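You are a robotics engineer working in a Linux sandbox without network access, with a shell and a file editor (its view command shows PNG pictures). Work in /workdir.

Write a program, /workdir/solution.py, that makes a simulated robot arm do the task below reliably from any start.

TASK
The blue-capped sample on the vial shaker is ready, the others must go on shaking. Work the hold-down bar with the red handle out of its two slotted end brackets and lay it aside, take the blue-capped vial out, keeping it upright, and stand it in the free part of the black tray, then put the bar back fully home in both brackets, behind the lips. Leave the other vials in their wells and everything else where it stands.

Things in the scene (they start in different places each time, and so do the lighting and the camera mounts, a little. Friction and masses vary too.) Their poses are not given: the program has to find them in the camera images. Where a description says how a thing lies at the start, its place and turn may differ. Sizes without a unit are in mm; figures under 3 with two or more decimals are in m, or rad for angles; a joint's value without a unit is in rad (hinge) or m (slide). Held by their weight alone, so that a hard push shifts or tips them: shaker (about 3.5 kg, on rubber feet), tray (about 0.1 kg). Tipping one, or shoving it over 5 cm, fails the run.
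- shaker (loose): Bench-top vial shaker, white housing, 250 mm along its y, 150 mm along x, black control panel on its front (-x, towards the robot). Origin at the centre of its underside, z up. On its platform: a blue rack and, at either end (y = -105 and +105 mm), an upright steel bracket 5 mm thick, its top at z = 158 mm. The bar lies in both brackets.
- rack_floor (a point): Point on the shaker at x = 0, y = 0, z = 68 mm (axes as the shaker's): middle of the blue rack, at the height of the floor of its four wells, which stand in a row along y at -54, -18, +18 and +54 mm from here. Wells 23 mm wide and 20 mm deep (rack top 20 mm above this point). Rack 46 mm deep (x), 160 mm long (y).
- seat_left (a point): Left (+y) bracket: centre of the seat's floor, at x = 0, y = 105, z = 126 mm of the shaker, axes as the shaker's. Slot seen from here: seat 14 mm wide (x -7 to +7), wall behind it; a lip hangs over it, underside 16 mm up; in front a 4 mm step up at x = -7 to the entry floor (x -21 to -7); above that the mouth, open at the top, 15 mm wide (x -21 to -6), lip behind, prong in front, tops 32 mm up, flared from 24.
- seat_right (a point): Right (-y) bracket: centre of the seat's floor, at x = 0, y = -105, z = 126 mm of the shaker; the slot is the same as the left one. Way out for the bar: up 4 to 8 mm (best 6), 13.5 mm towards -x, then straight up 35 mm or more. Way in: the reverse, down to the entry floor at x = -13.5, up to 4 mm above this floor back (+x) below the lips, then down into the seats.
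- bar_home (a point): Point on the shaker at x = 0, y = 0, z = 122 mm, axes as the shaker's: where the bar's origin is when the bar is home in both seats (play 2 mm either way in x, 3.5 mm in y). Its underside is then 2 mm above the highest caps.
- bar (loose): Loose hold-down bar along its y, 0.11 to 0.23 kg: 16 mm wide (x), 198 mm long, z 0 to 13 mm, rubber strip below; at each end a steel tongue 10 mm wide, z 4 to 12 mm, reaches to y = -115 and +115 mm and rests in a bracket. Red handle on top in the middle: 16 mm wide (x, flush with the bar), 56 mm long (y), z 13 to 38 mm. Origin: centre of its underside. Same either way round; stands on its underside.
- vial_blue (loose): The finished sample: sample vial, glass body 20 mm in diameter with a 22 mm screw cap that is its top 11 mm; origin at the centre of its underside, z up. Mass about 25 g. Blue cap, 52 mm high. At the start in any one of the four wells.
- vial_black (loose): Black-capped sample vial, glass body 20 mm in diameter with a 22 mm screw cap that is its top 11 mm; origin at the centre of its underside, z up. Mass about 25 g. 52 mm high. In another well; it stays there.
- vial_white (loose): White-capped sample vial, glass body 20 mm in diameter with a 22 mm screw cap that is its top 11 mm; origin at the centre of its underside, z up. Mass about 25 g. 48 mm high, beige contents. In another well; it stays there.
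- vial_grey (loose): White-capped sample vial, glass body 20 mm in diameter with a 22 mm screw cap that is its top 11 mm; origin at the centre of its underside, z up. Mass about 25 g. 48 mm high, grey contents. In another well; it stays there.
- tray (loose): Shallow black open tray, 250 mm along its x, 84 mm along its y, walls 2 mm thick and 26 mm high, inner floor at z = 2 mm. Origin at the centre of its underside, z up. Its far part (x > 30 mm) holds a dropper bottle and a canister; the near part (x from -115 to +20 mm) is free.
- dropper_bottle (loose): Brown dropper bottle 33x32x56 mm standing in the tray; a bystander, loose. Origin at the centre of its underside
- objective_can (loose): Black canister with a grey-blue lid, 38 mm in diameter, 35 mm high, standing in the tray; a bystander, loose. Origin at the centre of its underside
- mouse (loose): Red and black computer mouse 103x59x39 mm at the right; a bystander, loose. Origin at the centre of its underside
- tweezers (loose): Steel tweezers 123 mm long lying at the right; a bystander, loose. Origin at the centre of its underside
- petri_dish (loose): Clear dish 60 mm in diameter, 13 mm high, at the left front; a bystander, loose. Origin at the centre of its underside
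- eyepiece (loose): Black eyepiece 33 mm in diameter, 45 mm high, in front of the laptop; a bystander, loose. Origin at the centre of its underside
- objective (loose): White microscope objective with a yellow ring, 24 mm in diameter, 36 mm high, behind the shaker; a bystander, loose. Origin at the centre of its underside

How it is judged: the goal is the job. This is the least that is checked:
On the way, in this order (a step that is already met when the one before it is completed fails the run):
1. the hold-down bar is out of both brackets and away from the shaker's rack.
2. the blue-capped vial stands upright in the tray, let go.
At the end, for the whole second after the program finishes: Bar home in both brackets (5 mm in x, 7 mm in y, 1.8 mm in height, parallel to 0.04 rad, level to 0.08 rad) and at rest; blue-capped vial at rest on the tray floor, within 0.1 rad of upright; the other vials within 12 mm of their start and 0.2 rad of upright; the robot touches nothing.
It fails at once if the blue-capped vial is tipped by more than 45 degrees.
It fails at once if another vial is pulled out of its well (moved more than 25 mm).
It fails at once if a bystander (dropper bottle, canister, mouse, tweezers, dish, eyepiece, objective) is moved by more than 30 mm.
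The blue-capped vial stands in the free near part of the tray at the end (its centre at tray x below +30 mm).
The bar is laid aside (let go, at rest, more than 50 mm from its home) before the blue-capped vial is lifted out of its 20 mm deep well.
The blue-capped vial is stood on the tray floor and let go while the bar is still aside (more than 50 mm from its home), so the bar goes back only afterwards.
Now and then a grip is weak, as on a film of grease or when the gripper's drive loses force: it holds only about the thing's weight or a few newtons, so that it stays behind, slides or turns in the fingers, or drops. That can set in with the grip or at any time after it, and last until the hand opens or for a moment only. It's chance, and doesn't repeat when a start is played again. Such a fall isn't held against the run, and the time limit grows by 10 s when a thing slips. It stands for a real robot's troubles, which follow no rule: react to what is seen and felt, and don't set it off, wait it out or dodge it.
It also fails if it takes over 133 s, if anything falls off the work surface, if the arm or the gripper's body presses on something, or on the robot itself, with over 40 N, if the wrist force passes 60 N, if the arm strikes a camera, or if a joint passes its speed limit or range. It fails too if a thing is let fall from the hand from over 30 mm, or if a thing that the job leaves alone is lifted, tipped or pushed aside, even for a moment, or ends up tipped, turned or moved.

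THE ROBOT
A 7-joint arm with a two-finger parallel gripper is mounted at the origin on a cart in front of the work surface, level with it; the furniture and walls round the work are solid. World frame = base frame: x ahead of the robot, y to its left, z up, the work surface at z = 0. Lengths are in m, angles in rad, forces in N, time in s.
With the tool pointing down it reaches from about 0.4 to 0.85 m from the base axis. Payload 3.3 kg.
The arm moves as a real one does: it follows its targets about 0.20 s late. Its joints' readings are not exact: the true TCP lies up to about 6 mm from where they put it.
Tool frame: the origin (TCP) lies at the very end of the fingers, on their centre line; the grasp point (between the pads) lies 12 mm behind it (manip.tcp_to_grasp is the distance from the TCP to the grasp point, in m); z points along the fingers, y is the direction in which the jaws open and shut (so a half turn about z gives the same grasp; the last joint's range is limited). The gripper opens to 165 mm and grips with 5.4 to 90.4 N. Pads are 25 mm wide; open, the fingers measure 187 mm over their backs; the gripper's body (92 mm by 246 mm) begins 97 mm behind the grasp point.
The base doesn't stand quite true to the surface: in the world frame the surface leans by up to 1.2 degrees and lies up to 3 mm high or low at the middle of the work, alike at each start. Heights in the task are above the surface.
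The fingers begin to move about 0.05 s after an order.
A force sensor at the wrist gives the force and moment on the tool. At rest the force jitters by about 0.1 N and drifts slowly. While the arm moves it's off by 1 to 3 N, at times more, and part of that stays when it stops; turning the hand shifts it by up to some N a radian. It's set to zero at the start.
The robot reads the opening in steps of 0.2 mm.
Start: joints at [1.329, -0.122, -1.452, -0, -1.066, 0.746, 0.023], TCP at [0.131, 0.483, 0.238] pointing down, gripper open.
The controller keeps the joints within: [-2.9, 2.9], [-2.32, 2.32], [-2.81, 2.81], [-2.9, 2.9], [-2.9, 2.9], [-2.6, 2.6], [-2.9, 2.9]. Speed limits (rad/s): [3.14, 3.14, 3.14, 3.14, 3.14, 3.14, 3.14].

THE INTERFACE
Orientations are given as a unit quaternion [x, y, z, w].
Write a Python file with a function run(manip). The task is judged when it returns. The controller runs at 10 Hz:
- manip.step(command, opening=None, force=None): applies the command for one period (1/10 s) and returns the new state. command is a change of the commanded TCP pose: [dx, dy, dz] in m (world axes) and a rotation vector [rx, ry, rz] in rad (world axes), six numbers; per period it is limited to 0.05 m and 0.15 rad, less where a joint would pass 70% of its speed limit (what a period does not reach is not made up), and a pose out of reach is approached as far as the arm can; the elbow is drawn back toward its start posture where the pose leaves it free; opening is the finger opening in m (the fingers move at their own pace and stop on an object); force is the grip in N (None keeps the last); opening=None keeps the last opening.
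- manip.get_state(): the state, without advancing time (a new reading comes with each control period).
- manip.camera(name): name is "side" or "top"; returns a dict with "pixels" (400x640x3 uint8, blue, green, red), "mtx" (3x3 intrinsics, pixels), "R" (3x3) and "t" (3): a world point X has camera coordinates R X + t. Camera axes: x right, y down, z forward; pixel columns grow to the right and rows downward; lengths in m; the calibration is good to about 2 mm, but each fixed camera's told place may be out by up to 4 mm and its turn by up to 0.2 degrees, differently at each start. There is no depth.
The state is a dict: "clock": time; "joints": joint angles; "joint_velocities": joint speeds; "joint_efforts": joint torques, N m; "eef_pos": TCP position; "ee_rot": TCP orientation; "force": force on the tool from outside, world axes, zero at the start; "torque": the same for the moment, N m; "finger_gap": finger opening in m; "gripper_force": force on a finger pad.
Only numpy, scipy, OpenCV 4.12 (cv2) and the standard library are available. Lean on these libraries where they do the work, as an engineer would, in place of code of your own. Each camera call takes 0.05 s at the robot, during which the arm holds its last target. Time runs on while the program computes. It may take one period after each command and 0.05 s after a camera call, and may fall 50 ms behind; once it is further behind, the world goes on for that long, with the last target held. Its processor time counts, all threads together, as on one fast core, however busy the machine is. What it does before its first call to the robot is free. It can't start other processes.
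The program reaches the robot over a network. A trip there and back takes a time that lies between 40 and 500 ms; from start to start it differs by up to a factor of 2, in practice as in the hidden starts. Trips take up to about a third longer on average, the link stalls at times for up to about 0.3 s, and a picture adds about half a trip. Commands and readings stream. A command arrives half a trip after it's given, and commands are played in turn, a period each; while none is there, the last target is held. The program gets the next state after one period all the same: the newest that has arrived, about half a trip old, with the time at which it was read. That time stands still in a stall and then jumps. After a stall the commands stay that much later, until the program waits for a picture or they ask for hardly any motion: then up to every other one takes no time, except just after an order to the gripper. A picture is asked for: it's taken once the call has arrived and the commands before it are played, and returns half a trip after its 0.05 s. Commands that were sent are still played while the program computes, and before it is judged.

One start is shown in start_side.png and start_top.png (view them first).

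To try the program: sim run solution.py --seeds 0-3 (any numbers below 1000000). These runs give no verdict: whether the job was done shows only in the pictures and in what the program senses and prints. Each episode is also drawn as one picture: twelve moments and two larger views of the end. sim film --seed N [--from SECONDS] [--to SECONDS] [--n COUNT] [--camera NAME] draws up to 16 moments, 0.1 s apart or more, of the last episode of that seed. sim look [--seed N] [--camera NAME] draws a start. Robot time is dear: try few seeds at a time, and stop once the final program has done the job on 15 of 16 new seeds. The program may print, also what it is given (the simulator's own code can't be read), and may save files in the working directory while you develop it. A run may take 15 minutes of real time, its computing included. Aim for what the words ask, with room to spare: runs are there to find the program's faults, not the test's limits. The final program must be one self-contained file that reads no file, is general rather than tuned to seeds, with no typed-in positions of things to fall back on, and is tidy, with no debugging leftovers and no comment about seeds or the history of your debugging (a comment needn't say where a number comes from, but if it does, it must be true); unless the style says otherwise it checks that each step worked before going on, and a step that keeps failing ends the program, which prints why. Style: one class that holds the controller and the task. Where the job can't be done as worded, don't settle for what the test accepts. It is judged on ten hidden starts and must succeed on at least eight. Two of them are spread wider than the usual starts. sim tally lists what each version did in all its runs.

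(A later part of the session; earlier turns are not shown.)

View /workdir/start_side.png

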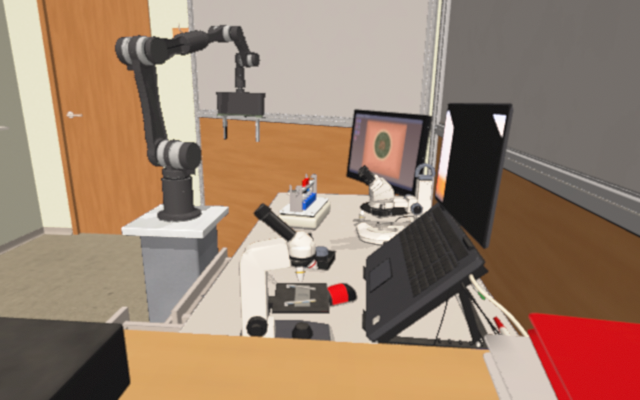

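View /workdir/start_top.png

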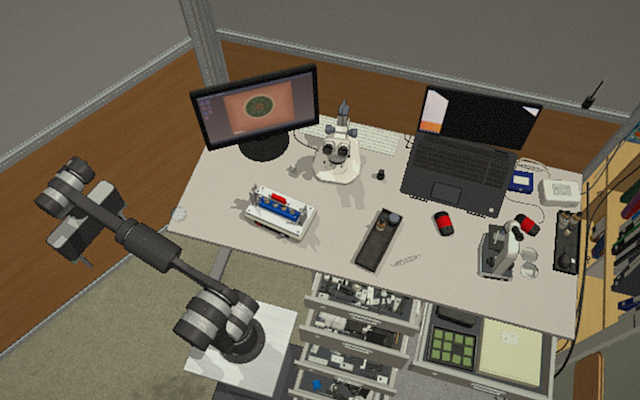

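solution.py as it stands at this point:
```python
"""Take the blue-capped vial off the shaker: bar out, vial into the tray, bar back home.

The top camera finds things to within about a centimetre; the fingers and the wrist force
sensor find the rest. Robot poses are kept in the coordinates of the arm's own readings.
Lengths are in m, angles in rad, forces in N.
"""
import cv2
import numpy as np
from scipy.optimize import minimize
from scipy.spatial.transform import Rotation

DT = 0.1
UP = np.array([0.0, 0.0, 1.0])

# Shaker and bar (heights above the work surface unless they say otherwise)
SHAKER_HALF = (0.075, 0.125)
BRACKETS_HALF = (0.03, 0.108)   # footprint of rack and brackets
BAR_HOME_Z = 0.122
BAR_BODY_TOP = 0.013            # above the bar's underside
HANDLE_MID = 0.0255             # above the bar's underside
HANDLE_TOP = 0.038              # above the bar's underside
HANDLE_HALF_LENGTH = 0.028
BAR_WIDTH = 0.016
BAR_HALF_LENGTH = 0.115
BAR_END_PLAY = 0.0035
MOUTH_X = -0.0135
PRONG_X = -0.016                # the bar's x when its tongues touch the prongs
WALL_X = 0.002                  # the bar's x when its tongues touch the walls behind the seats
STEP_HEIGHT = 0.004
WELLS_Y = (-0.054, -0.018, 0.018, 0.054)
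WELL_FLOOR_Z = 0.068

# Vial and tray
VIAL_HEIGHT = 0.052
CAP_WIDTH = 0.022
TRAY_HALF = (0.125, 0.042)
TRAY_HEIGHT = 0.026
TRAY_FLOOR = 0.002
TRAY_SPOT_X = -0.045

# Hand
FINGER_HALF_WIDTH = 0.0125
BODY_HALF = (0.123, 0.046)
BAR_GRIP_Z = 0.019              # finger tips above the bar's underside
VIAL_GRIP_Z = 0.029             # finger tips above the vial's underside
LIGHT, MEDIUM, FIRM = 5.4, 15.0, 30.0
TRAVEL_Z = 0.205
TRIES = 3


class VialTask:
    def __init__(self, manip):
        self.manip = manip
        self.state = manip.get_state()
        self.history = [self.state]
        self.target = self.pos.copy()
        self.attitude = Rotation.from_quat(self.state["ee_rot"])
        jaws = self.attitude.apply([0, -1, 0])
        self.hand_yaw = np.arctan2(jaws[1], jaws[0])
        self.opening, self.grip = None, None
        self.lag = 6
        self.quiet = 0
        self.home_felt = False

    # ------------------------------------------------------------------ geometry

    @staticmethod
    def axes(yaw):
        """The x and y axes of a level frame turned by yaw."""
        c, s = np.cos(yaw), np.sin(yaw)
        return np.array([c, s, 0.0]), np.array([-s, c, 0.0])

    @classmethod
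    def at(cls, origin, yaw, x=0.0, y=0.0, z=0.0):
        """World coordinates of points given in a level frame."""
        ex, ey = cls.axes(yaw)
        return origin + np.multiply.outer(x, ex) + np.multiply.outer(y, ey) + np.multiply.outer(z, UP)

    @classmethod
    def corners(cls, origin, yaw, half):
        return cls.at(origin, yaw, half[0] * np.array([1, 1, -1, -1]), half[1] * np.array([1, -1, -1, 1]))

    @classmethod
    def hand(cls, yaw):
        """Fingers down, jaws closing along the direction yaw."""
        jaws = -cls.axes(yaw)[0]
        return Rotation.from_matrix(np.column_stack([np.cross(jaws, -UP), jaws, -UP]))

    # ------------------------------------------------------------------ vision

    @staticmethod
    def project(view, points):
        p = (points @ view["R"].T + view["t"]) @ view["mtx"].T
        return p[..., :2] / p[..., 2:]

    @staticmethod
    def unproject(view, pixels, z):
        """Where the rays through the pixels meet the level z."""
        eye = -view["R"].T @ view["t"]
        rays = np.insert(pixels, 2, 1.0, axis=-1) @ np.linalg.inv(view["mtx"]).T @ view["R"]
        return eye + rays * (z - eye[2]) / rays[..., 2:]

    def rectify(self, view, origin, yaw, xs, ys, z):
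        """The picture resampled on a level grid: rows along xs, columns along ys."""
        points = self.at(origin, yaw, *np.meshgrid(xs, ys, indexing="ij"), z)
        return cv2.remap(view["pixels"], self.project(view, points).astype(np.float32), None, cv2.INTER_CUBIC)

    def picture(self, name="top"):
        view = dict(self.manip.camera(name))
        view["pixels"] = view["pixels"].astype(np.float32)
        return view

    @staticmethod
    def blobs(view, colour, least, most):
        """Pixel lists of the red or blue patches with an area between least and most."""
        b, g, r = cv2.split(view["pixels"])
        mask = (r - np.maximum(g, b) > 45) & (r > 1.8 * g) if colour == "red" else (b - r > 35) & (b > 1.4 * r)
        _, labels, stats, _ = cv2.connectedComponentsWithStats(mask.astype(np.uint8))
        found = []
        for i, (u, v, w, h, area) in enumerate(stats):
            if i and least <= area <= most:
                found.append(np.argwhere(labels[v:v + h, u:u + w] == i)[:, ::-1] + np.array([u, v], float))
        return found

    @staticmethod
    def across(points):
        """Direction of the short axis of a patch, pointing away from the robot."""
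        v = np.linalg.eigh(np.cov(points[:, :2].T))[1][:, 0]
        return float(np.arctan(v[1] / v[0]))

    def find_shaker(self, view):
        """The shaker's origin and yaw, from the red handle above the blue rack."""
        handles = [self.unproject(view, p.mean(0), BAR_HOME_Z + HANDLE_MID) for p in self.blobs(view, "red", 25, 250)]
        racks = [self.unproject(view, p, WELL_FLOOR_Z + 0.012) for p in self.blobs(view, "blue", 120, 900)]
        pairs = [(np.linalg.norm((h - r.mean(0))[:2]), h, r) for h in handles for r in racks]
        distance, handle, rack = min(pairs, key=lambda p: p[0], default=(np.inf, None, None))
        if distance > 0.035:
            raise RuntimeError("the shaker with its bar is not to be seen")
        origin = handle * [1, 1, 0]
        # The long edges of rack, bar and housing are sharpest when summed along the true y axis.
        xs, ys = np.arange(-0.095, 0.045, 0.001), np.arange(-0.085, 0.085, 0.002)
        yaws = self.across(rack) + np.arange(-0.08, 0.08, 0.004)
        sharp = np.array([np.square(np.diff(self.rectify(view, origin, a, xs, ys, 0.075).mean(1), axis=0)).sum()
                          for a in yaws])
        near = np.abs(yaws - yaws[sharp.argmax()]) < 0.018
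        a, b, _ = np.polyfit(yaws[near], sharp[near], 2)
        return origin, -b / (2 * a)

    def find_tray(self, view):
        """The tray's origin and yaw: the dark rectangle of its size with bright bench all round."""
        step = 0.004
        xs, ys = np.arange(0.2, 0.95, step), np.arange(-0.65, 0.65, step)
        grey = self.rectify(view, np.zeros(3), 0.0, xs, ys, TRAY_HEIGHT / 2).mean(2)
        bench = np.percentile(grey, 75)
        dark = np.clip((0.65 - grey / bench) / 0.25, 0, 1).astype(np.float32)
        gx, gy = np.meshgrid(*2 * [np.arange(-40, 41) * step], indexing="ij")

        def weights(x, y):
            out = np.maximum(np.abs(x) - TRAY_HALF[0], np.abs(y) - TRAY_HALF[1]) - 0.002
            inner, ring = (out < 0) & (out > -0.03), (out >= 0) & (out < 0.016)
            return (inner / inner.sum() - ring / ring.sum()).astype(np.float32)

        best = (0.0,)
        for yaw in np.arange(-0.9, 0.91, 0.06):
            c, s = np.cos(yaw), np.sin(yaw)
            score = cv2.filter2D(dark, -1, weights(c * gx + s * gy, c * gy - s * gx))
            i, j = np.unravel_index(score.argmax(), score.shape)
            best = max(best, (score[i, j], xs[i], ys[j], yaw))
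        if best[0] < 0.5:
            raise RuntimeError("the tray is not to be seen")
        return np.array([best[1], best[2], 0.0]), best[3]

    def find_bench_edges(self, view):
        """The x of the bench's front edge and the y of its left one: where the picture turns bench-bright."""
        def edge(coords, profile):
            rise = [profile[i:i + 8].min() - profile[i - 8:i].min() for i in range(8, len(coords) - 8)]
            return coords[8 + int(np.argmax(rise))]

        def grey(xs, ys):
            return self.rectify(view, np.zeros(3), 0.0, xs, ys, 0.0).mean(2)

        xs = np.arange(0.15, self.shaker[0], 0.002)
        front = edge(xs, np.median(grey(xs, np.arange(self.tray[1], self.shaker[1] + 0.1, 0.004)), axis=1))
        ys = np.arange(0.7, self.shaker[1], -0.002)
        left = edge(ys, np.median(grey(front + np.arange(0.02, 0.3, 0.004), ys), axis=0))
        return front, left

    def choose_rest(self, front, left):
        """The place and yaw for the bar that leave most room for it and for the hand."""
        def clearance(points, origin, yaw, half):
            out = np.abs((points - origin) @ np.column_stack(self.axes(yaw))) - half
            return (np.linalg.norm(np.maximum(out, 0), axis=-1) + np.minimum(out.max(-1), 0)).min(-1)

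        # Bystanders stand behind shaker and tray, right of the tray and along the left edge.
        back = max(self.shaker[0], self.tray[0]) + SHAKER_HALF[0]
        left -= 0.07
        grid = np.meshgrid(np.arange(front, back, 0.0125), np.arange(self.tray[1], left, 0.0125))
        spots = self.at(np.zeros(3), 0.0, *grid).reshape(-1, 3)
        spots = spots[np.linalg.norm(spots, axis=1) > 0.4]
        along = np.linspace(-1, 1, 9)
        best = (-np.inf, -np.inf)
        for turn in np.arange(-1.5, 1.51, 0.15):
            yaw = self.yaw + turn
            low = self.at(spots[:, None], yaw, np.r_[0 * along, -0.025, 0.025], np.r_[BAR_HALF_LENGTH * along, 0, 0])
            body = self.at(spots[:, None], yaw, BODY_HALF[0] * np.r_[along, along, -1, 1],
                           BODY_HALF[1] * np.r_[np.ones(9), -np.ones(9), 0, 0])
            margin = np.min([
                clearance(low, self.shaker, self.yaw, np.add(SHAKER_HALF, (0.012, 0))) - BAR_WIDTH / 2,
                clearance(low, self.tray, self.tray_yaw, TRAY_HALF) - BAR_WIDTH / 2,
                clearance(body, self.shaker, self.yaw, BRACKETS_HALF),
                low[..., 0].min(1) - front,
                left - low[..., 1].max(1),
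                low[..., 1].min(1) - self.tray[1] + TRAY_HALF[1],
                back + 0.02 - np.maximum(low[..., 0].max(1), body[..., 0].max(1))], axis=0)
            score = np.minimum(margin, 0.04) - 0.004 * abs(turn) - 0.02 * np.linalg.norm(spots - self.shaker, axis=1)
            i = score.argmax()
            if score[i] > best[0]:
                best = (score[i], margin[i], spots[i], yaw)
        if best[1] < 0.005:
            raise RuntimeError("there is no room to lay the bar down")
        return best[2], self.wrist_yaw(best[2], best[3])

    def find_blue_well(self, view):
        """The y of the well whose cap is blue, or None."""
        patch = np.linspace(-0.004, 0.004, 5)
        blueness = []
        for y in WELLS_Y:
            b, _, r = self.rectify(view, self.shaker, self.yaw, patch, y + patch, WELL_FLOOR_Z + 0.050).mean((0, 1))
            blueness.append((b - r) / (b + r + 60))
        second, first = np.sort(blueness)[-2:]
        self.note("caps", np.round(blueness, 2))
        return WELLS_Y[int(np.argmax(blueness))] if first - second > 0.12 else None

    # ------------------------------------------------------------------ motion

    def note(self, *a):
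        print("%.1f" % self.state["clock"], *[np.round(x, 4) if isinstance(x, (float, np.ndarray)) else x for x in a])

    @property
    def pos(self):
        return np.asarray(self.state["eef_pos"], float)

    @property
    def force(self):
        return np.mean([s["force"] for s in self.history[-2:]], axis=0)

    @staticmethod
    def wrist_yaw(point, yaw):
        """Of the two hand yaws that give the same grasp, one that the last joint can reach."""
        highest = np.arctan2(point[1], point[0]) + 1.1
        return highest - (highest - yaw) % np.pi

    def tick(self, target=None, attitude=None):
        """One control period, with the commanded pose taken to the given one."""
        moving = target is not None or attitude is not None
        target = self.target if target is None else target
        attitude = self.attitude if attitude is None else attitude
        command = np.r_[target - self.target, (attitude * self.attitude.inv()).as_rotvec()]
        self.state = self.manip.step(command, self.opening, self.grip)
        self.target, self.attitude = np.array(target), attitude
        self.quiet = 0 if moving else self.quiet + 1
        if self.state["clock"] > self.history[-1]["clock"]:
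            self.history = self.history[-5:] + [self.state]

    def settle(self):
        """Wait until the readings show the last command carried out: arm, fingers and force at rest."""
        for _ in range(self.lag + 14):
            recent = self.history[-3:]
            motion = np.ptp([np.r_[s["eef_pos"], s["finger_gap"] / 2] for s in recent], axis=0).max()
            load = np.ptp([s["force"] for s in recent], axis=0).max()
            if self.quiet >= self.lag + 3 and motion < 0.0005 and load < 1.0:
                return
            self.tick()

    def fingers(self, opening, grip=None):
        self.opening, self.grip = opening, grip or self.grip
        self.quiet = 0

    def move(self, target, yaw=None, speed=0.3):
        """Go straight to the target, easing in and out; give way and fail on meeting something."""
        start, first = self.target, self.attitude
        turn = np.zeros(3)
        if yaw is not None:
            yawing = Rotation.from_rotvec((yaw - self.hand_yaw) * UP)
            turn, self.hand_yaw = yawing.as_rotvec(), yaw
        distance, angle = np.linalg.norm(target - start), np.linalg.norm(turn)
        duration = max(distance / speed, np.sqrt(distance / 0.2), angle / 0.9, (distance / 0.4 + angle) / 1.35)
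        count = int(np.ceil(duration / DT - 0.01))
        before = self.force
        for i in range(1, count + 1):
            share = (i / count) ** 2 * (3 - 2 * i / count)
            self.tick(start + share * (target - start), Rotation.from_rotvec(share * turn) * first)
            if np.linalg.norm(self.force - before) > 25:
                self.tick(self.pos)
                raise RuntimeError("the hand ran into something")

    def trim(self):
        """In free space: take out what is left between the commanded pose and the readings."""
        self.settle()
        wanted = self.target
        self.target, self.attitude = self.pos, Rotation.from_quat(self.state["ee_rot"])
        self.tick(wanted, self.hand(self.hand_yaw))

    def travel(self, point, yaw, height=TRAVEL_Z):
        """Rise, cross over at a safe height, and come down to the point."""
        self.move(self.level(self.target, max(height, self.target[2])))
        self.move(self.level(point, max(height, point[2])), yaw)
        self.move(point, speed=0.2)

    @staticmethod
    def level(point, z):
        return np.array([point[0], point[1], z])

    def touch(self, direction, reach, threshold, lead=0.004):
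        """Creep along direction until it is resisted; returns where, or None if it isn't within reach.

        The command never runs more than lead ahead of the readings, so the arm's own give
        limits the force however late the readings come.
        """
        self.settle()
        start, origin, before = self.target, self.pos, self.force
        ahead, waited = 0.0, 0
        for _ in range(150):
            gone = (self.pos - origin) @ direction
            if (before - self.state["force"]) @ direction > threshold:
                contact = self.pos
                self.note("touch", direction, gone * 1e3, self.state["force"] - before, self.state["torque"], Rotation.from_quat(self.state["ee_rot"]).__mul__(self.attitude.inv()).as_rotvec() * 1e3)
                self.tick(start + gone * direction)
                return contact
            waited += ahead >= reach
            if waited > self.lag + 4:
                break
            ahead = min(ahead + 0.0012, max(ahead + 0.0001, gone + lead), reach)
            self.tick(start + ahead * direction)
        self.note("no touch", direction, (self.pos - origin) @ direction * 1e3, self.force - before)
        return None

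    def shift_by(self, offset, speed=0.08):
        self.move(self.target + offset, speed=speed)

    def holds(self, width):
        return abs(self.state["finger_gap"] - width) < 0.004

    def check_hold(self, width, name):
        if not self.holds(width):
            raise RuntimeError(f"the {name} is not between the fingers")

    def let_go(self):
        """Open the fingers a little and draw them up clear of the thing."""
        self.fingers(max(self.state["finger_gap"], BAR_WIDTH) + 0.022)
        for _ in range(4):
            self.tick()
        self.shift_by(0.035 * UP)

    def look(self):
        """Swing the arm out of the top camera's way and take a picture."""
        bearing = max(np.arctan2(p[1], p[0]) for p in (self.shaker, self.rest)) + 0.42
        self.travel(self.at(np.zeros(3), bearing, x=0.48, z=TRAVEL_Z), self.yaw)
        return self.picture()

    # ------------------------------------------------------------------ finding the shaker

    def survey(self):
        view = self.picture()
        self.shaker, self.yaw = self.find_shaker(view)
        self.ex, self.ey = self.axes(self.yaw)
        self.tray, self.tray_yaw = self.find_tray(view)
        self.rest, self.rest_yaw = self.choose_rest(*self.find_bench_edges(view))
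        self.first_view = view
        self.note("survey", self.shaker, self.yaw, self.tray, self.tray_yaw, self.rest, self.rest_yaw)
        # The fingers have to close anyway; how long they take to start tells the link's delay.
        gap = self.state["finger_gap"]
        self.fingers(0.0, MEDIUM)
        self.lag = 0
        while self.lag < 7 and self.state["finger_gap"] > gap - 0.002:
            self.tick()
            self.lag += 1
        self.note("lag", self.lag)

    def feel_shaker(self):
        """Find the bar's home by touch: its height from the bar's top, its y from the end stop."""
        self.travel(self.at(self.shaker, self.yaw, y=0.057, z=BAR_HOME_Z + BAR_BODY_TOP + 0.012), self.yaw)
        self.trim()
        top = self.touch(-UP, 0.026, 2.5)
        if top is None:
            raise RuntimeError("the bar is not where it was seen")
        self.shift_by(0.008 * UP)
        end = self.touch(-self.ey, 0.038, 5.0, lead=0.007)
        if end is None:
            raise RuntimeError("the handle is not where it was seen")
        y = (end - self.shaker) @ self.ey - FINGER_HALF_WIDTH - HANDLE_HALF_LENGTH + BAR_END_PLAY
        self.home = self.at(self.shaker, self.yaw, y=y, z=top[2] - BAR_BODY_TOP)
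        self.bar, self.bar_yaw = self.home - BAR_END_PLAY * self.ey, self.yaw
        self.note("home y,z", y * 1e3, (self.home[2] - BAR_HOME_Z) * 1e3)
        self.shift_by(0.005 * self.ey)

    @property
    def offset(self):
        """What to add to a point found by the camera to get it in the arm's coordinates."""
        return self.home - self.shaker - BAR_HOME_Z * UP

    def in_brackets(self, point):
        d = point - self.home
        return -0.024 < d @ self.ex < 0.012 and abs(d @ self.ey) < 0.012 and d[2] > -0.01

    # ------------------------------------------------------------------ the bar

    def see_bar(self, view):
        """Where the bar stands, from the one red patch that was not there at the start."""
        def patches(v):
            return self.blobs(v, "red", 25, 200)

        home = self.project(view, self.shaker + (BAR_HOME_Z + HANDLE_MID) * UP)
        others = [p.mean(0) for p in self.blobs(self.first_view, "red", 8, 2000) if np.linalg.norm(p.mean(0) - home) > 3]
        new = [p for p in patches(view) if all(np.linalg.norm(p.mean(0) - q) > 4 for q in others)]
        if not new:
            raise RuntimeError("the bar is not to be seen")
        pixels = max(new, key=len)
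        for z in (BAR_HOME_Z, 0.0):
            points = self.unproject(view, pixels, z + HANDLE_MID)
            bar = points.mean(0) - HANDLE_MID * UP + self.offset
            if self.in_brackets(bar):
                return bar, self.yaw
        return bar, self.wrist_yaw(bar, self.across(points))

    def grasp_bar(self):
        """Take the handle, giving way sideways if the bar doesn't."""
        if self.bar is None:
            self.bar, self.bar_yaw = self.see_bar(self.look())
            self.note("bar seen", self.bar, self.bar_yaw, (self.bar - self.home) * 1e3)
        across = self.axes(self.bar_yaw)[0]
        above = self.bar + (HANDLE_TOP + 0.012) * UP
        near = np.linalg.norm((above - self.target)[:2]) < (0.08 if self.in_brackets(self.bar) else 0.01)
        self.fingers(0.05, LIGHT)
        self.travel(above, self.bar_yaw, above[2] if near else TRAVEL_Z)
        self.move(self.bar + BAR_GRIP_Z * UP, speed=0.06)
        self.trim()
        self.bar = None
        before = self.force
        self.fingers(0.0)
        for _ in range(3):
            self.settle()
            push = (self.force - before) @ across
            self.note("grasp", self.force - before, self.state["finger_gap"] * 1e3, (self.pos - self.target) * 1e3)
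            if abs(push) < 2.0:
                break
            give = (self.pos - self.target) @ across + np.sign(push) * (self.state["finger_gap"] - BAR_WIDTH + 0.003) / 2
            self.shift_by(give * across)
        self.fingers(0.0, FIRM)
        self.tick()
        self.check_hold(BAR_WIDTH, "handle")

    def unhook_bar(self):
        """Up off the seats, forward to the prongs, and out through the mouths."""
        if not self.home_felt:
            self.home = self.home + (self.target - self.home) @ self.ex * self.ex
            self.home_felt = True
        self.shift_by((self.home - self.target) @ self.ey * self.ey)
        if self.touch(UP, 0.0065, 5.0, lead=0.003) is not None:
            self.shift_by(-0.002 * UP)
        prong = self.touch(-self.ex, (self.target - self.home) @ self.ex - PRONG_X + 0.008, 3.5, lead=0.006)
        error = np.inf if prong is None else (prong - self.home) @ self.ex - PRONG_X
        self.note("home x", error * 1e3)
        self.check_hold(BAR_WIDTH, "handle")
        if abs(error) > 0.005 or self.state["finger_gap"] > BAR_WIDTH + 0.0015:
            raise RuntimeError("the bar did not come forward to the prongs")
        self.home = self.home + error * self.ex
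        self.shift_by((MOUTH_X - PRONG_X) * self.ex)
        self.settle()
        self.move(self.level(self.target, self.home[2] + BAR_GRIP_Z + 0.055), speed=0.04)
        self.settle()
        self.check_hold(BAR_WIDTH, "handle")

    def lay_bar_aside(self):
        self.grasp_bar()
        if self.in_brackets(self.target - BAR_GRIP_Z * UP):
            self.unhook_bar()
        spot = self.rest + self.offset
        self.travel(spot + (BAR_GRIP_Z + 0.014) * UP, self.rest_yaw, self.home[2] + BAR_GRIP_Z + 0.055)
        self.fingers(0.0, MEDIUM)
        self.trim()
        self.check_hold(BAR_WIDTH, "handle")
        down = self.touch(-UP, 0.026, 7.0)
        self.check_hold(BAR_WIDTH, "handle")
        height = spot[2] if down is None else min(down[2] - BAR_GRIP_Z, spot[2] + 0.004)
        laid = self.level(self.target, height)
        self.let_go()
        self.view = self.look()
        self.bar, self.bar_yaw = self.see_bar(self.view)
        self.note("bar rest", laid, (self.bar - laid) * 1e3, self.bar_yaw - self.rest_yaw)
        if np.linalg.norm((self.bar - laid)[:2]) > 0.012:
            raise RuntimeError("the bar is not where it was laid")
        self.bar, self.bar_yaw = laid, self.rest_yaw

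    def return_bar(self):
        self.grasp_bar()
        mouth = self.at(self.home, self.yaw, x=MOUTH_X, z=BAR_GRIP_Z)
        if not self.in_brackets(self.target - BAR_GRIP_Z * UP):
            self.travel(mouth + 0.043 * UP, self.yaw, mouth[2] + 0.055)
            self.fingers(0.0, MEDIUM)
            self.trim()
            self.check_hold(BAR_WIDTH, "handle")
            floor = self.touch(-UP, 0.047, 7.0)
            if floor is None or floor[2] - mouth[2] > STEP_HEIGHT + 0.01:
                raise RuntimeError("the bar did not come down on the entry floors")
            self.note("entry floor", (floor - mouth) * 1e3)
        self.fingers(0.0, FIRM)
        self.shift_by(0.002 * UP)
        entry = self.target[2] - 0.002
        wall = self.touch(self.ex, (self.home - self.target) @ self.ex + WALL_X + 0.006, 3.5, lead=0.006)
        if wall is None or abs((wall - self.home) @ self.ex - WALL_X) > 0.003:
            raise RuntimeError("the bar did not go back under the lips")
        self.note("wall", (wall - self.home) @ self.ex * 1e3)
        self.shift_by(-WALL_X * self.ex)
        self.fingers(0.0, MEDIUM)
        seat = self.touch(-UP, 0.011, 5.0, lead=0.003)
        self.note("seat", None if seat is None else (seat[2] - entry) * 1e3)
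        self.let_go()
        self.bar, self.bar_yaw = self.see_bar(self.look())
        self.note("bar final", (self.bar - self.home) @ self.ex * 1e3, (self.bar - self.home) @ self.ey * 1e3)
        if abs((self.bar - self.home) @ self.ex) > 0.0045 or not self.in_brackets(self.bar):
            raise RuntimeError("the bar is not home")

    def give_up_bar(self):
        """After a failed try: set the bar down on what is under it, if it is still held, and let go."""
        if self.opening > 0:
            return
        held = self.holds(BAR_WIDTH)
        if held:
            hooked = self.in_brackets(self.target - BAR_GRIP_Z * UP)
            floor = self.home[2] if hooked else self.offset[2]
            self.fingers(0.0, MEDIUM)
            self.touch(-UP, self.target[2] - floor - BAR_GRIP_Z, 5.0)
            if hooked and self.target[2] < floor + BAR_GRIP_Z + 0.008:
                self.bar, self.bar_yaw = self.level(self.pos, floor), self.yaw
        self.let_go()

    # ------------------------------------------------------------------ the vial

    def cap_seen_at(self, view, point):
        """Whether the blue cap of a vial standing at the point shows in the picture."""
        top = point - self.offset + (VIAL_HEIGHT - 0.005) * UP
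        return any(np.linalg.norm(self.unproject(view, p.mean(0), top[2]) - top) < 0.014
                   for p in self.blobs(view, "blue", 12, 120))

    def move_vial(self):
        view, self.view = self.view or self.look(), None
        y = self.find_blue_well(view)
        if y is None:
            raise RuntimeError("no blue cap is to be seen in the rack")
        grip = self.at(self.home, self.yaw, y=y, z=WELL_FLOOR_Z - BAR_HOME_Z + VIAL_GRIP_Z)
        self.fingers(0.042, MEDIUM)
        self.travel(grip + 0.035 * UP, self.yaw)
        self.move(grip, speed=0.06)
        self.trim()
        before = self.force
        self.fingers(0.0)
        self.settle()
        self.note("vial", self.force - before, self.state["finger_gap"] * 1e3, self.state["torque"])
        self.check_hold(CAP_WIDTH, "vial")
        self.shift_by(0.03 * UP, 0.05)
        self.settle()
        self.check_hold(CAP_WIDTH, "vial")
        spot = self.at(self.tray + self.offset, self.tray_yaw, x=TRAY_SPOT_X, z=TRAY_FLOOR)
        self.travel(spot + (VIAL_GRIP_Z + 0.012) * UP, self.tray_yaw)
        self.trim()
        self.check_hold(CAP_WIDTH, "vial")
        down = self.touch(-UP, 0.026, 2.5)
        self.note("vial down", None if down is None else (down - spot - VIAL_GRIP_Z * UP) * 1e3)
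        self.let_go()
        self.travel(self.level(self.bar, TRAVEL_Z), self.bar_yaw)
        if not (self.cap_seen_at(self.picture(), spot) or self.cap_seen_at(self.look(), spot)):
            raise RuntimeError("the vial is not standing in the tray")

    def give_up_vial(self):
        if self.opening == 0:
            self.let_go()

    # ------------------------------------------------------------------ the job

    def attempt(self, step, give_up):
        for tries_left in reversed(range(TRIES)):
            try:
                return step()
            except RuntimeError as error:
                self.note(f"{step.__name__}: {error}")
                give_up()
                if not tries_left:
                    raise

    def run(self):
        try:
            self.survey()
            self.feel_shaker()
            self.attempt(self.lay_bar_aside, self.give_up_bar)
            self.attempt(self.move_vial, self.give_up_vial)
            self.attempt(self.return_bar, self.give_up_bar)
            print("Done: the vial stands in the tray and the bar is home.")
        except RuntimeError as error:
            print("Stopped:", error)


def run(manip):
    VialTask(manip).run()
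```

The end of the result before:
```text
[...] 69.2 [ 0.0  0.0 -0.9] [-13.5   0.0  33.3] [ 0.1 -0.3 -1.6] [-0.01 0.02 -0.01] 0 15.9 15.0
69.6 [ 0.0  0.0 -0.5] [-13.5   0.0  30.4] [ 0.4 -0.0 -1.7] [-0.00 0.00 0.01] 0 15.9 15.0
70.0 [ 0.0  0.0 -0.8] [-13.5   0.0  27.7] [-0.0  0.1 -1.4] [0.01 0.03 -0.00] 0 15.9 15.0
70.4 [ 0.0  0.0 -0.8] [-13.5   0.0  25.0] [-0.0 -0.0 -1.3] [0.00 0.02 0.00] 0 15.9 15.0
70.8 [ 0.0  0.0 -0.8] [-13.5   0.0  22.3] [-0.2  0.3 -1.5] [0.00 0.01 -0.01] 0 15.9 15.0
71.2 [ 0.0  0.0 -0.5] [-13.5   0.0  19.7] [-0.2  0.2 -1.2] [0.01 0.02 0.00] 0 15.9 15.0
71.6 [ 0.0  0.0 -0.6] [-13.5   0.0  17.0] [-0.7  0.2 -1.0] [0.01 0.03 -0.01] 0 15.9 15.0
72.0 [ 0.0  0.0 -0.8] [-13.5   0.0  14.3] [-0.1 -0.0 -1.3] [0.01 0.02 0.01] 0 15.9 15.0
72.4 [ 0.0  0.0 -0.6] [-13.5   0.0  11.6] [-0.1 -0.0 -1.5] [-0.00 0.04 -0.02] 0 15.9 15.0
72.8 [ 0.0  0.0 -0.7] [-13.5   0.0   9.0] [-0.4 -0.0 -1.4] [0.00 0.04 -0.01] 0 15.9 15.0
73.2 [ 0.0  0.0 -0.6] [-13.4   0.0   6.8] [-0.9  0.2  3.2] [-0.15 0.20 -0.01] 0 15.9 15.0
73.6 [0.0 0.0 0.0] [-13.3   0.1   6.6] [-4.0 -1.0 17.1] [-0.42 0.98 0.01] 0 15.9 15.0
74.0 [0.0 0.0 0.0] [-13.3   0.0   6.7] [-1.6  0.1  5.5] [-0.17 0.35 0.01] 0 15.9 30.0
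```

```bash
cd /workdir; python3 - <<'E'
s=open('solution.py').read()
def rep(a,b):
    global s
    assert s.count(a)==1,(s.count(a),a); s=s.replace(a,b)
def fn(name,new):
    global s
    import re
    i=s.index('    def %s('%name); m=re.search(r'\n\n(    (def |@|# ---)|\ndef )',s[i:]); s=s[:i]+new.strip('\n')+s[i+m.start():]
fn('trim','''
    def trim(self):
        """In free space: take out what is left between command and readings, and note the force's zero."""
        self.settle()
        wanted, self.zero = self.target, self.force
        self.target, self.attitude = self.pos, Rotation.from_quat(self.state["ee_rot"])
        self.tick(wanted, self.hand(self.hand_yaw))
        self.quiet = self.lag
''')
fn('touch','''
    def touch(self, direction, reach, threshold, lead=0.004):
        """Creep along direction until it is resisted; returns where, or None if not within reach.

        The command hardly runs more than lead ahead of the readings, so the arm's own give
        limits the force however late the readings come.
        """
        self.settle()
        end = self.target @ direction + reach
        while (self.zero - self.state["force"]) @ direction < threshold:
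            left, ahead = end - self.target @ direction, (self.target - self.pos) @ direction
            if left > 1e-5:
                self.tick(self.target + min(np.clip(lead - ahead, 0.0001, 0.0012), left) * direction)
            elif self.quiet < self.lag + 3:
                self.tick()
            else:
                self.note("no touch", direction, reach * 1e3, self.force - self.zero)
                return None
        contact = self.state
        self.note("touch", direction, (reach - end + self.pos @ direction) * 1e3, self.state["force"] - self.zero, self.state["torque"])
        self.tick(self.target + (self.pos - self.target) @ direction * direction)
        return np.asarray(contact["eef_pos"])
''')
fn('check_hold','''
    def check_hold(self, width, name):
        if not self.holds(width):
            raise RuntimeError(f"the {name} is not between the fingers")

    def check_grip(self, width, name):
        """Before a thing is carried off: it is there, and the fingers press on it."""
        self.check_hold(width, name)
        if self.state["gripper_force"] < 0.4 * self.grip:
            raise RuntimeError(f"the grip on the {name} is weak")
''')
fn('feel_shaker','''
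    def feel_shaker(self):
        """Find the bar's home by touch: its height from the bar's top, its y from the end stop."""
        side = 1.0 if self.shaker[1] < AISLE_Y else -1.0
        self.travel(self.at(self.shaker, self.yaw, y=0.057 * side, z=BAR_HOME_Z + BAR_BODY_TOP + 0.012), self.yaw)
        self.trim()
        top = self.touch(-UP, 0.026, 2.5)
        if top is None:
            raise RuntimeError("the bar is not where it was seen")
        self.shift_by(0.008 * UP)
        end = self.touch(-side * self.ey, 0.038, 5.0, lead=0.007)
        if end is None:
            raise RuntimeError("the handle is not where it was seen")
        y = (end - self.shaker) @ self.ey - side * (FINGER_HALF_WIDTH + HANDLE_HALF_LENGTH - BAR_END_PLAY)
        self.home = self.at(self.shaker, self.yaw, y=y, z=top[2] - BAR_BODY_TOP)
        self.bar, self.bar_yaw = self.home - side * BAR_END_PLAY * self.ey, self.yaw
        self.note("home y,z", side, y * 1e3, (self.home[2] - BAR_HOME_Z) * 1e3)
        self.shift_by(0.005 * side * self.ey)
''')
rep('''        self.shift_by((self.home - self.target) @ self.ey * self.ey)
        if self.touch(UP, 0.0065, 5.0, lead=0.003) is not None:
''','''        self.shift_by((self.home - self.target) @ self.ey * self.ey + 0.003 * UP)
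        if self.touch(UP, 0.0033, 7.0, lead=0.003) is not None:
''')
rep('''        self.check_hold(BAR_WIDTH, "handle")
        if abs(error) > 0.005 or self.state["finger_gap"] > BAR_WIDTH + 0.0015:''','''        self.check_grip(BAR_WIDTH, "handle")
        if abs(error) > 0.005:''')
rep('''        self.settle()
        self.check_hold(CAP_WIDTH, "vial")
        spot''','''        self.settle()
        self.check_hold(CAP_WIDTH, "vial")
        spot''')
rep('''self.state["torque"])
        self.check_hold(CAP_WIDTH, "vial")''','''self.state["torque"])
        self.check_grip(CAP_WIDTH, "vial")''')
rep("self.travel(grip + 0.035 * UP, self.yaw)","""# The cap is round, so the hand may turn a little to keep its far end in the aisle.
        twist = np.clip(np.arctan2(AISLE_Y - grip[1], 2 * BODY_HALF[0]) - self.yaw, -0.4, 0.4)
        self.travel(grip + 0.035 * UP, self.yaw + twist)""")
rep("(VIAL_GRIP_Z + 0.012) * UP","(VIAL_GRIP_Z + 0.008) * UP")
rep("down = self.touch(-UP, 0.026, 2.5)","down = self.touch(-UP, 0.022, 2.5)")
rep("TRAVEL_Z = 0.205\n","TRAVEL_Z = 0.205\nAISLE_Y = 0.1                   # the hand's long body has most room here, between monitor and microscope\n")
i=s.index('    def return_bar'); j=s.index('    def give_up_bar')
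s=s[:i]+'''    def lower_into_mouths(self):
        """Carry the bar over and lower it to the entry floors; if an end lands on a bracket, move off it."""
        self.shift_by(0.008 * UP)
        self.settle()
        self.check_grip(BAR_WIDTH, "handle")
        mouth = self.at(self.home, self.yaw, x=MOUTH_X, z=BAR_GRIP_Z)
        self.travel(mouth + 0.043 * UP, self.yaw, mouth[2] + 0.055)
        self.trim()
        unloaded = self.moment()
        for _ in range(4):
            self.check_hold(BAR_WIDTH, "handle")
            if self.touch(-UP, self.target[2] - mouth[2] - 0.022, 3.0) is None:
                break
            blocked_side = np.sign((self.moment() - unloaded) @ self.ex)
            self.note("blocked", self.moment() - unloaded, (self.pos - mouth) * 1e3)
            self.shift_by(0.006 * UP)
            self.shift_by(-blocked_side * BAR_END_PLAY * self.ey)
        else:
            raise RuntimeError("the bar does not go in between the brackets")
        # A slacker grip lets the bar turn until both tongues lie on the floors.
        self.fingers(0.0, MEDIUM)
        self.shift_by(-0.008 * UP)
        floor = self.touch(-UP, 0.018, 7.0)
        self.check_hold(BAR_WIDTH, "handle")
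        if floor is None:
            raise RuntimeError("the bar did not come down on the entry floors")
        self.note("entry floor", (floor - mouth) * 1e3)

    def seat_bar(self):
        """From the entry floors back under the lips, and down into the seats."""
        self.fingers(0.0, FIRM)
        self.shift_by(0.002 * UP)
        wall = self.touch(self.ex, (self.home - self.target) @ self.ex + WALL_X + 0.006, 3.5, lead=0.006)
        if wall is None or abs((wall - self.home) @ self.ex - WALL_X) > 0.003:
            raise RuntimeError("the bar did not go back under the lips")
        self.note("wall", (wall - self.home) @ self.ex * 1e3)
        self.shift_by(-WALL_X * self.ex)
        self.fingers(0.0, MEDIUM)
        seat = self.touch(-UP, 0.010, 4.0, lead=0.003)
        self.note("seat", None if seat is None else (seat[2] - wall[2]) * 1e3)

    def return_bar(self):
        self.grasp_bar()
        if not self.in_brackets(self.target - BAR_GRIP_Z * UP):
            self.lower_into_mouths()
        self.seat_bar()
        self.let_go()
        self.locate_bar(self.look())
        self.note("bar final", (self.bar - self.home) @ self.ex * 1e3, (self.bar - self.home) @ self.ey * 1e3)
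        if abs((self.bar - self.home) @ self.ex) > 0.0045 or not self.in_brackets(self.bar):
            raise RuntimeError("the bar is not home")

'''+s[j:]
rep('''    @staticmethod
    def wrist_yaw''','''    def moment(self):
        """The moment on the tool about the finger tips."""
        return self.state["torque"] + np.cross(SENSOR_Z * UP, self.state["force"])

    @staticmethod
    def wrist_yaw''')
rep("LIGHT, MEDIUM","SENSOR_Z = 0.25                 # force sensor above the finger tips\nLIGHT, MEDIUM")
fn('see_bar','''
    def new_red_patches(self, view, name):
        """The red patches other than those that showed beside the handle at the start."""
        first = self.first_views[name]
        home = self.project(first, self.shaker + (BAR_HOME_Z + HANDLE_MID) * UP)
        old = [p.mean(0) for p in self.blobs(first, "red", 4, 5000) if np.linalg.norm(p.mean(0) - home) > 6]
        return [p for p in self.blobs(view, "red", 12, 200) if all(np.linalg.norm(p.mean(0) - q) > 4 for q in old)]

    def locate_bar(self, view):
        """Find the bar by its handle: in the brackets, on the bench, or fallen on the shaker."""
        self.bar = None
        pixels = max(self.new_red_patches(view, "top"), key=len, default=None)
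        if pixels is None:
            raise RuntimeError("the bar is not to be seen")

        def origin(z):
            return self.unproject(view, pixels.mean(0), z + HANDLE_MID) - HANDLE_MID * UP + self.offset

        if self.in_brackets(origin(BAR_HOME_Z)):
            self.bar, self.bar_yaw = origin(BAR_HOME_Z), self.yaw
        else:
            self.bar = origin(0.0)
            self.bar_yaw = self.wrist_yaw(self.bar, self.across(self.unproject(view, pixels, 0.0)))
''')
rep("self.bar, self.bar_yaw = self.see_bar(self.look())","self.locate_bar(self.look())")
rep("self.bar, self.bar_yaw = self.see_bar(self.view)","self.locate_bar(self.view)")
rep("self.first_view = view","self.first_views = {'top': view}")
rep("self.touch(-UP, self.target[2] - floor - BAR_GRIP_Z, 5.0)","self.touch(-UP, self.target[2] - floor - BAR_GRIP_Z, 5.0)")
open('solution.py','w').write(s)
E
cat >> wrap.py <<'E'
INJ=None
_step=_M.step
def _inj(s,c,o=None,f=None):
    if not hasattr(s,'n'): s.n=0;s.k=0;s.prev=0;s.done=False;s.p0=None
    st=s.m.get_state();held=o==0 and 0.012<st['finger_gap']<0.025 and st['gripper_force']>4.5
    if held and not s.prev: s.n+=1;s.p0=np.array(st['eef_pos'])
    s.prev=held or (s.prev and o==0)
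    if INJ and s.prev and not s.done and s.n==INJ[0] and INJ[1](np.array(st['eef_pos'])-s.p0):
        s.done=True;s.k=4;s.w=st['finger_gap']+.003;print('INJECT',st['clock'],st['eef_pos'])
    if s.k: s.k-=1;o=s.w
    return _step(s,c,o,f)
_M.step=_inj
E
mk(){ cat solution.py wrap.py > $1.py; echo "INJ=$2" >> $1.py; }
mk i1 "(1,lambda d:np.hypot(d[0],d[1])>.03)"; mk i2 "(2,lambda d:np.hypot(d[0],d[1])>.06)"; mk i3 "(3,lambda d:d[2]>.03)"
cat solution.py wrap.py | sed 's/self.bar, self.bar_yaw = laid, self.rest_yaw/self.bar, self.bar_yaw = laid + 0.006 * self.axes(self.rest_yaw)[1], self.rest_yaw/' > i4.py
(sim run i1.py --seeds 4 > o1.txt; sim run i2.py --seeds 5 > o2.txt; sim run i3.py --seeds 8 > o3.txt; sim run i4.py --seeds 2 > o4.txt) ; cat o[1-4].txt | cut -c1-160
```

```text
seed 4: ran (53.28 s, 0.22 s of it while the program computed)
  peaks (forces smoothed over 0.04 s; joint_speed as a share of its limit): {'wrist_N': 49.72, 'joint_speed': 0.52}
  printed:
    0.0 survey [0.5465 0.1746 0.    ] -0.2579 [ 0.504 -0.266  0.   ] -0.18 [ 0.4075 -0.0535  0.    ] 0.3421
    1.3 lag 6
    8.6 touch [-0. -0. -1.] 14.1781 [-0.7647  0.1521  3.4519] [ 0.0248  0.226  -0.0032]
    14.0 touch [0.255  0.9669 0.    ] 23.9197 [-1.3926 -5.6232  1.8856] [-1.3482  0.3295 -0.0341]
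    14.1 home y,z -1.0 3.9197 -2.1781
    18.0 grasp [ 0.4624 -0.3181  1.6431] 15.92 [ 0.405  -0.051  -0.2296]
    21.3 no touch [0. 0. 1.] 3.3 [-0.5435  0.0254 -1.1706]
    24.1 touch [-0.9669  0.255  -0.    ] 14.0902 [ 3.7941 -0.5258 -1.7589] [-0.1437 -0.9492  0.2862]
    24.2 home x 1.9098
    INJECT 29.2 [0.52667354 0.16082564 0.1954286 ]
    31.8 lay_bar_aside: the handle is not between the fingers
    35.0 bar seen [ 0.4514 -0.0302 -0.0022] 0.483 [ -97.9791 -208.03   -122.    ]
    41.2 grasp [-0.1518 -0.1302 -0.1848] 0.398 [-0.1771 -0.2588 -0.2822]
    41.3 lay_bar_aside: the handle is not between the fingers
    44.5 bar seen [ 0.4511 -0.0299 -0.0022] 0.4679 [ -98.2439 -207.7788 -122.    ]
    50.5 grasp [ 0.0575 -0.1274 -0.1771] 0.398 [-0.1307  0.0125 -0.2912]
    50.6 lay_bar_aside: the handle is not between the fingers
    Stopped: the handle is not between the fingers
    log 3302
seed 4 drawn, picture: /workdir/pics/film_24_4.png
1 run
seed 5: ran (66.91 s, 0.2 s of it while the program computed)
  peaks (forces smoothed over 0.04 s; joint_speed as a share of its limit): {'wrist_N': 22.76, 'joint_speed': 0.35}
  printed:
    0.0 survey [0.5888 0.1816 0.    ] -0.137 [ 0.468 -0.182  0.   ] -0.3 [0.3865 0.1805 0.    ] -0.137
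    1.2 lag 5
    8.2 touch [-0. -0. -1.] 14.7144 [-0.9198  0.3803  2.8431] [0.0461 0.2038 0.0008]
    13.1 touch [0.1366 0.9906 0.    ] 22.3172 [-1.4604 -6.884   1.4212] [-1.6492  0.2997 -0.    ]
    13.2 home y,z -1.0 2.3172 -2.7144
    16.9 grasp [ 0.2652 -0.28    1.023 ] 15.92 [ 0.0258 -0.0106 -0.3097]
    19.9 no touch [0. 0. 1.] 3.3 [ 0.5057  0.1088 -1.9432]
    22.7 touch [-0.9906  0.1366 -0.    ] 15.998 [ 3.7417 -0.4801 -2.8701] [-0.1626 -0.8767  0.3428]
    22.8 home x 0.002
    32.6 touch [-0. -0. -1.] 11.7299 [-2.0449 -1.026  10.0271] [-0.3043  0.609  -0.0089]
    35.5 bar rest [ 0.3868  0.1828 -0.0004] [ 2.5198  1.6361 -2.2701] -0.0599
    35.5 caps [ 0.01  0.01 -0.15  0.71]
    40.9 vial [ 0.4025 -0.0487  1.0813] 21.293 [-0.0056 -0.0966 -0.0159]
    INJECT 44.175 [0.56853204 0.16810132 0.20633791]
    47.0 move_vial: the vial is not between the fingers
    50.7 caps [ 0.01  0.01 -0.13  0.62]
    56.0 vial [ 0.0204 -0.0876  0.0194] 0.398 [ 0.009  -0.0252 -0.0077]
    56.0 move_vial: the vial is not between the fingers
    58.9 caps [ 0.01  0.01 -0.14  0.62]
    64.3 vial [-0.2321  0.0211 -0.0249] 0.398 [-0.0336 -0.0121 -0.0178]
    64.3 move_vial: the vial is not between the fingers
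    Stopped: the vial is not between the fingers
    log 8841
seed 5 drawn, picture: /workdir/pics/film_25_5.png
1 run
seed 8: ran (86.69 s, 0.21 s of it while the program computed)
  peaks (forces smoothed over 0.04 s; joint_speed as a share of its limit): {'wrist_N': 26.68, 'joint_speed': 0.5}
  printed:
    0.0 survey [0.5227 0.1332 0.    ] 0.1636 [ 0.528 -0.254  0.   ] -0.0 [ 0.474 -0.104  0.   ] -1.0364
    1.1 lag 5
    8.3 touch [-0. -0. -1.] 14.6236 [-0.7351 -0.7996  3.4981] [-1.000e-04  2.176e-01 -5.680e-02]
    12.7 touch [-0.1628  0.9867  0.    ] 18.9367 [ 0.7316 -7.5484  0.2319] [-1.6602 -0.181  -0.0227]
    12.8 home y,z -1.0 -1.0633 -2.6236
    16.4 grasp [-1.4908 -0.8018  1.6368] 16.119 [-0.2501 -0.0328 -0.2478]
    19.7 no touch [0. 0. 1.] 3.3 [-2.2956 -0.5064 -2.5946]
    22.8 touch [-0.9867 -0.1628 -0.    ] 18.4822 [ 4.4177  0.3745 -2.8847] [ 0.1664 -1.0758  0.1488]
    22.9 home x -2.4822
    33.4 touch [-0. -0. -1.] 17.0443 [-0.4832  1.7473  7.7728] [ 0.3812  0.2855 -0.0029]
    37.1 bar rest [ 0.4717 -0.1055 -0.0057] [-3.1368 -3.4181  3.0443] -0.0297
    37.1 caps [-0.15 -0.01 -0.01  0.76]
    42.0 vial [-0.1276  0.2581  0.2012] 21.293 [-0.0085 -0.0116  0.013 ]
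    51.0 touch [-0. -0. -1.] 14.5756 [-0.5102 -0.0406  3.831 ] [ 0.0418  0.1217 -0.0181]
    51.1 vial down [ 0.1742 -0.223  -6.5756]
    58.0 grasp [ 0.1386  0.2386 -0.4054] 15.92 [ 0.2084  0.0435 -0.27  ]
    INJECT 60.175 [ 0.47149528 -0.10557866  0.04877981]
    63.1 return_bar: the handle is not between the fingers
    65.1 bar seen [ 0.5135 -0.1835 -0.0026] -1.5101 [  -6.9507 -315.3075 -122.    ]
    71.5 grasp [ 2.5601 -5.2055  4.3537] 0.398 [ 5.0682 -7.8513  2.417 ]
    72.4 grasp [ 2.0564 -1.461   9.6314] 0.398 [ 4.9632 -6.2141  2.3268]
    72.5 return_bar: the handle is not between the fingers
    76.5 bar seen [ 0.5161 -0.1768 -0.0026] -1.6603 [  -4.4045 -308.6197 -122.    ]
    82.9 grasp [  3.9151  -2.4452 -19.1034] 0.398 [-1.4703  0.1683 -5.1565]
    84.0 grasp [  3.6224  -2.3044 -19.5895] 0.398 [-1.8039  0.9392 -4.8952]
    84.1 return_bar: the handle is not between the fingers
    Stopped: the handle is not between the fingers
    log 7802
seed 8 drawn, picture: /workdir/pics/film_26_8.png
1 run
seed 2: ran (93.17 s, 0.23 s of it while the program computed)
  peaks (forces smoothed over 0.04 s; joint_speed as a share of its limit): {'wrist_N': 20.73, 'joint_speed': 0.32}
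  printed:
    0.0 survey [0.5567 0.1577 0.    ] -0.2506 [ 0.56  -0.242  0.   ] -0.24 [ 0.405  -0.1045  0.    ] -0.2506
    1.0 lag 4
    7.4 touch [-0. -0. -1.] 14.4317 [-1.4032 -0.0462  5.088 ] [-0.0228  0.2808  0.0152]
    11.1 touch [0.248  0.9688 0.    ] 13.5536 [-2.0504 -7.6294  1.7061] [-1.6347  0.4609  0.052 ]
    11.2 home y,z -1.0 -6.4464 -2.4317
    14.8 grasp [-8.6109  2.2702  8.0248] 16.915 [-4.1495  0.8528 -0.5122]
    15.7 grasp [-2.23   -0.2712  5.7427] 16.119 [ 0.48   -0.2241 -0.8434]
    16.8 grasp [ 0.3023 -0.9636  0.0985] 16.119 [ 0.7345 -0.2206 -0.7249]
    19.5 no touch [0. 0. 1.] 3.3 [-0.0873  0.0637 -2.3808]
    22.1 touch [-0.9688  0.248  -0.    ] 16.5482 [ 3.5795 -1.1629 -2.922 ] [-0.1229 -0.8073  0.1678]
    22.2 home x -0.5482
    33.1 touch [-0. -0. -1.] 16.4394 [-1.5437  0.6359  8.5344] [0.2055 0.4709 0.0071]
    36.5 bar rest [ 0.3959 -0.1088 -0.0049] [-1.6705 -2.7141  2.4394] -0.0346
    36.5 caps [-0.04  0.77 -0.09 -0.04]
    41.4 vial [-0.0895  0.0484  0.0202] 21.293 [-0.0035  0.0179 -0.0076]
    49.9 touch [-0. -0. -1.] 13.4019 [-0.5647  0.7098  3.3352] [ 0.069   0.1405 -0.0029]
    50.0 vial down [-0.1596 -0.2167 -5.4019]
    56.6 grasp [-0.1271  0.1727  0.7963] 16.119 [-0.0648 -0.0434 -0.2877]
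    65.7 no touch [-0. -0. -1.] 21.0 [0.6188 0.3103 1.0686]
    67.8 touch [-0. -0. -1.] 3.3655 [2.0655 2.8131 8.5065] [ 0.3869 -0.4709  0.222 ]
    68.0 entry floor [ 0.0407  0.3979 10.6345]
    70.2 touch [ 0.9688 -0.248   0.    ] 1.1757 [-2.3915  5.5125 -2.5635] [ 1.5636  0.4219 -0.324 ]
    70.3 return_bar: the bar did not go back under the lips
    72.0 touch [-0. -0. -1.] 2.9665 [-2.63    1.4669  6.9158] [ 0.0979  0.7487 -0.2201]
    74.5 bar seen [0.5387 0.1536 0.1196] -0.2506 [-8.8854  0.1459 -0.    ]
    79.2 grasp [-0.4504  2.2956 -0.4391] 16.517 [-0.0922  0.1117 -0.3895]
    80.9 touch [ 0.9688 -0.248   0.    ] -0.9178 [-3.204   4.3002 -0.7672] [ 1.1338  0.7549 -0.4484]
    81.0 return_bar: the bar did not go back under the lips
    82.9 no touch [-0. -0. -1.] 2.0 [-0.7252  2.3328 -2.6707]
    86.6 grasp [-0.5624 -0.3986 -0.1611] 16.517 [-0.2527  0.0815 -0.3235]
    88.5 touch [ 0.9688 -0.248   0.    ] -0.7559 [-3.7511  2.111  -8.4038] [ 0.9615  0.9256 -0.4671]
    88.6 return_bar: the bar did not go back under the lips
    90.6 no touch [-0. -0. -1.] 2.0 [ 0.2385  0.4743 -2.2019]
    Stopped: the bar did not go back under the lips
    log 6617
seed 2 drawn, picture: /workdir/pics/film_27_2.png
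1 run
```

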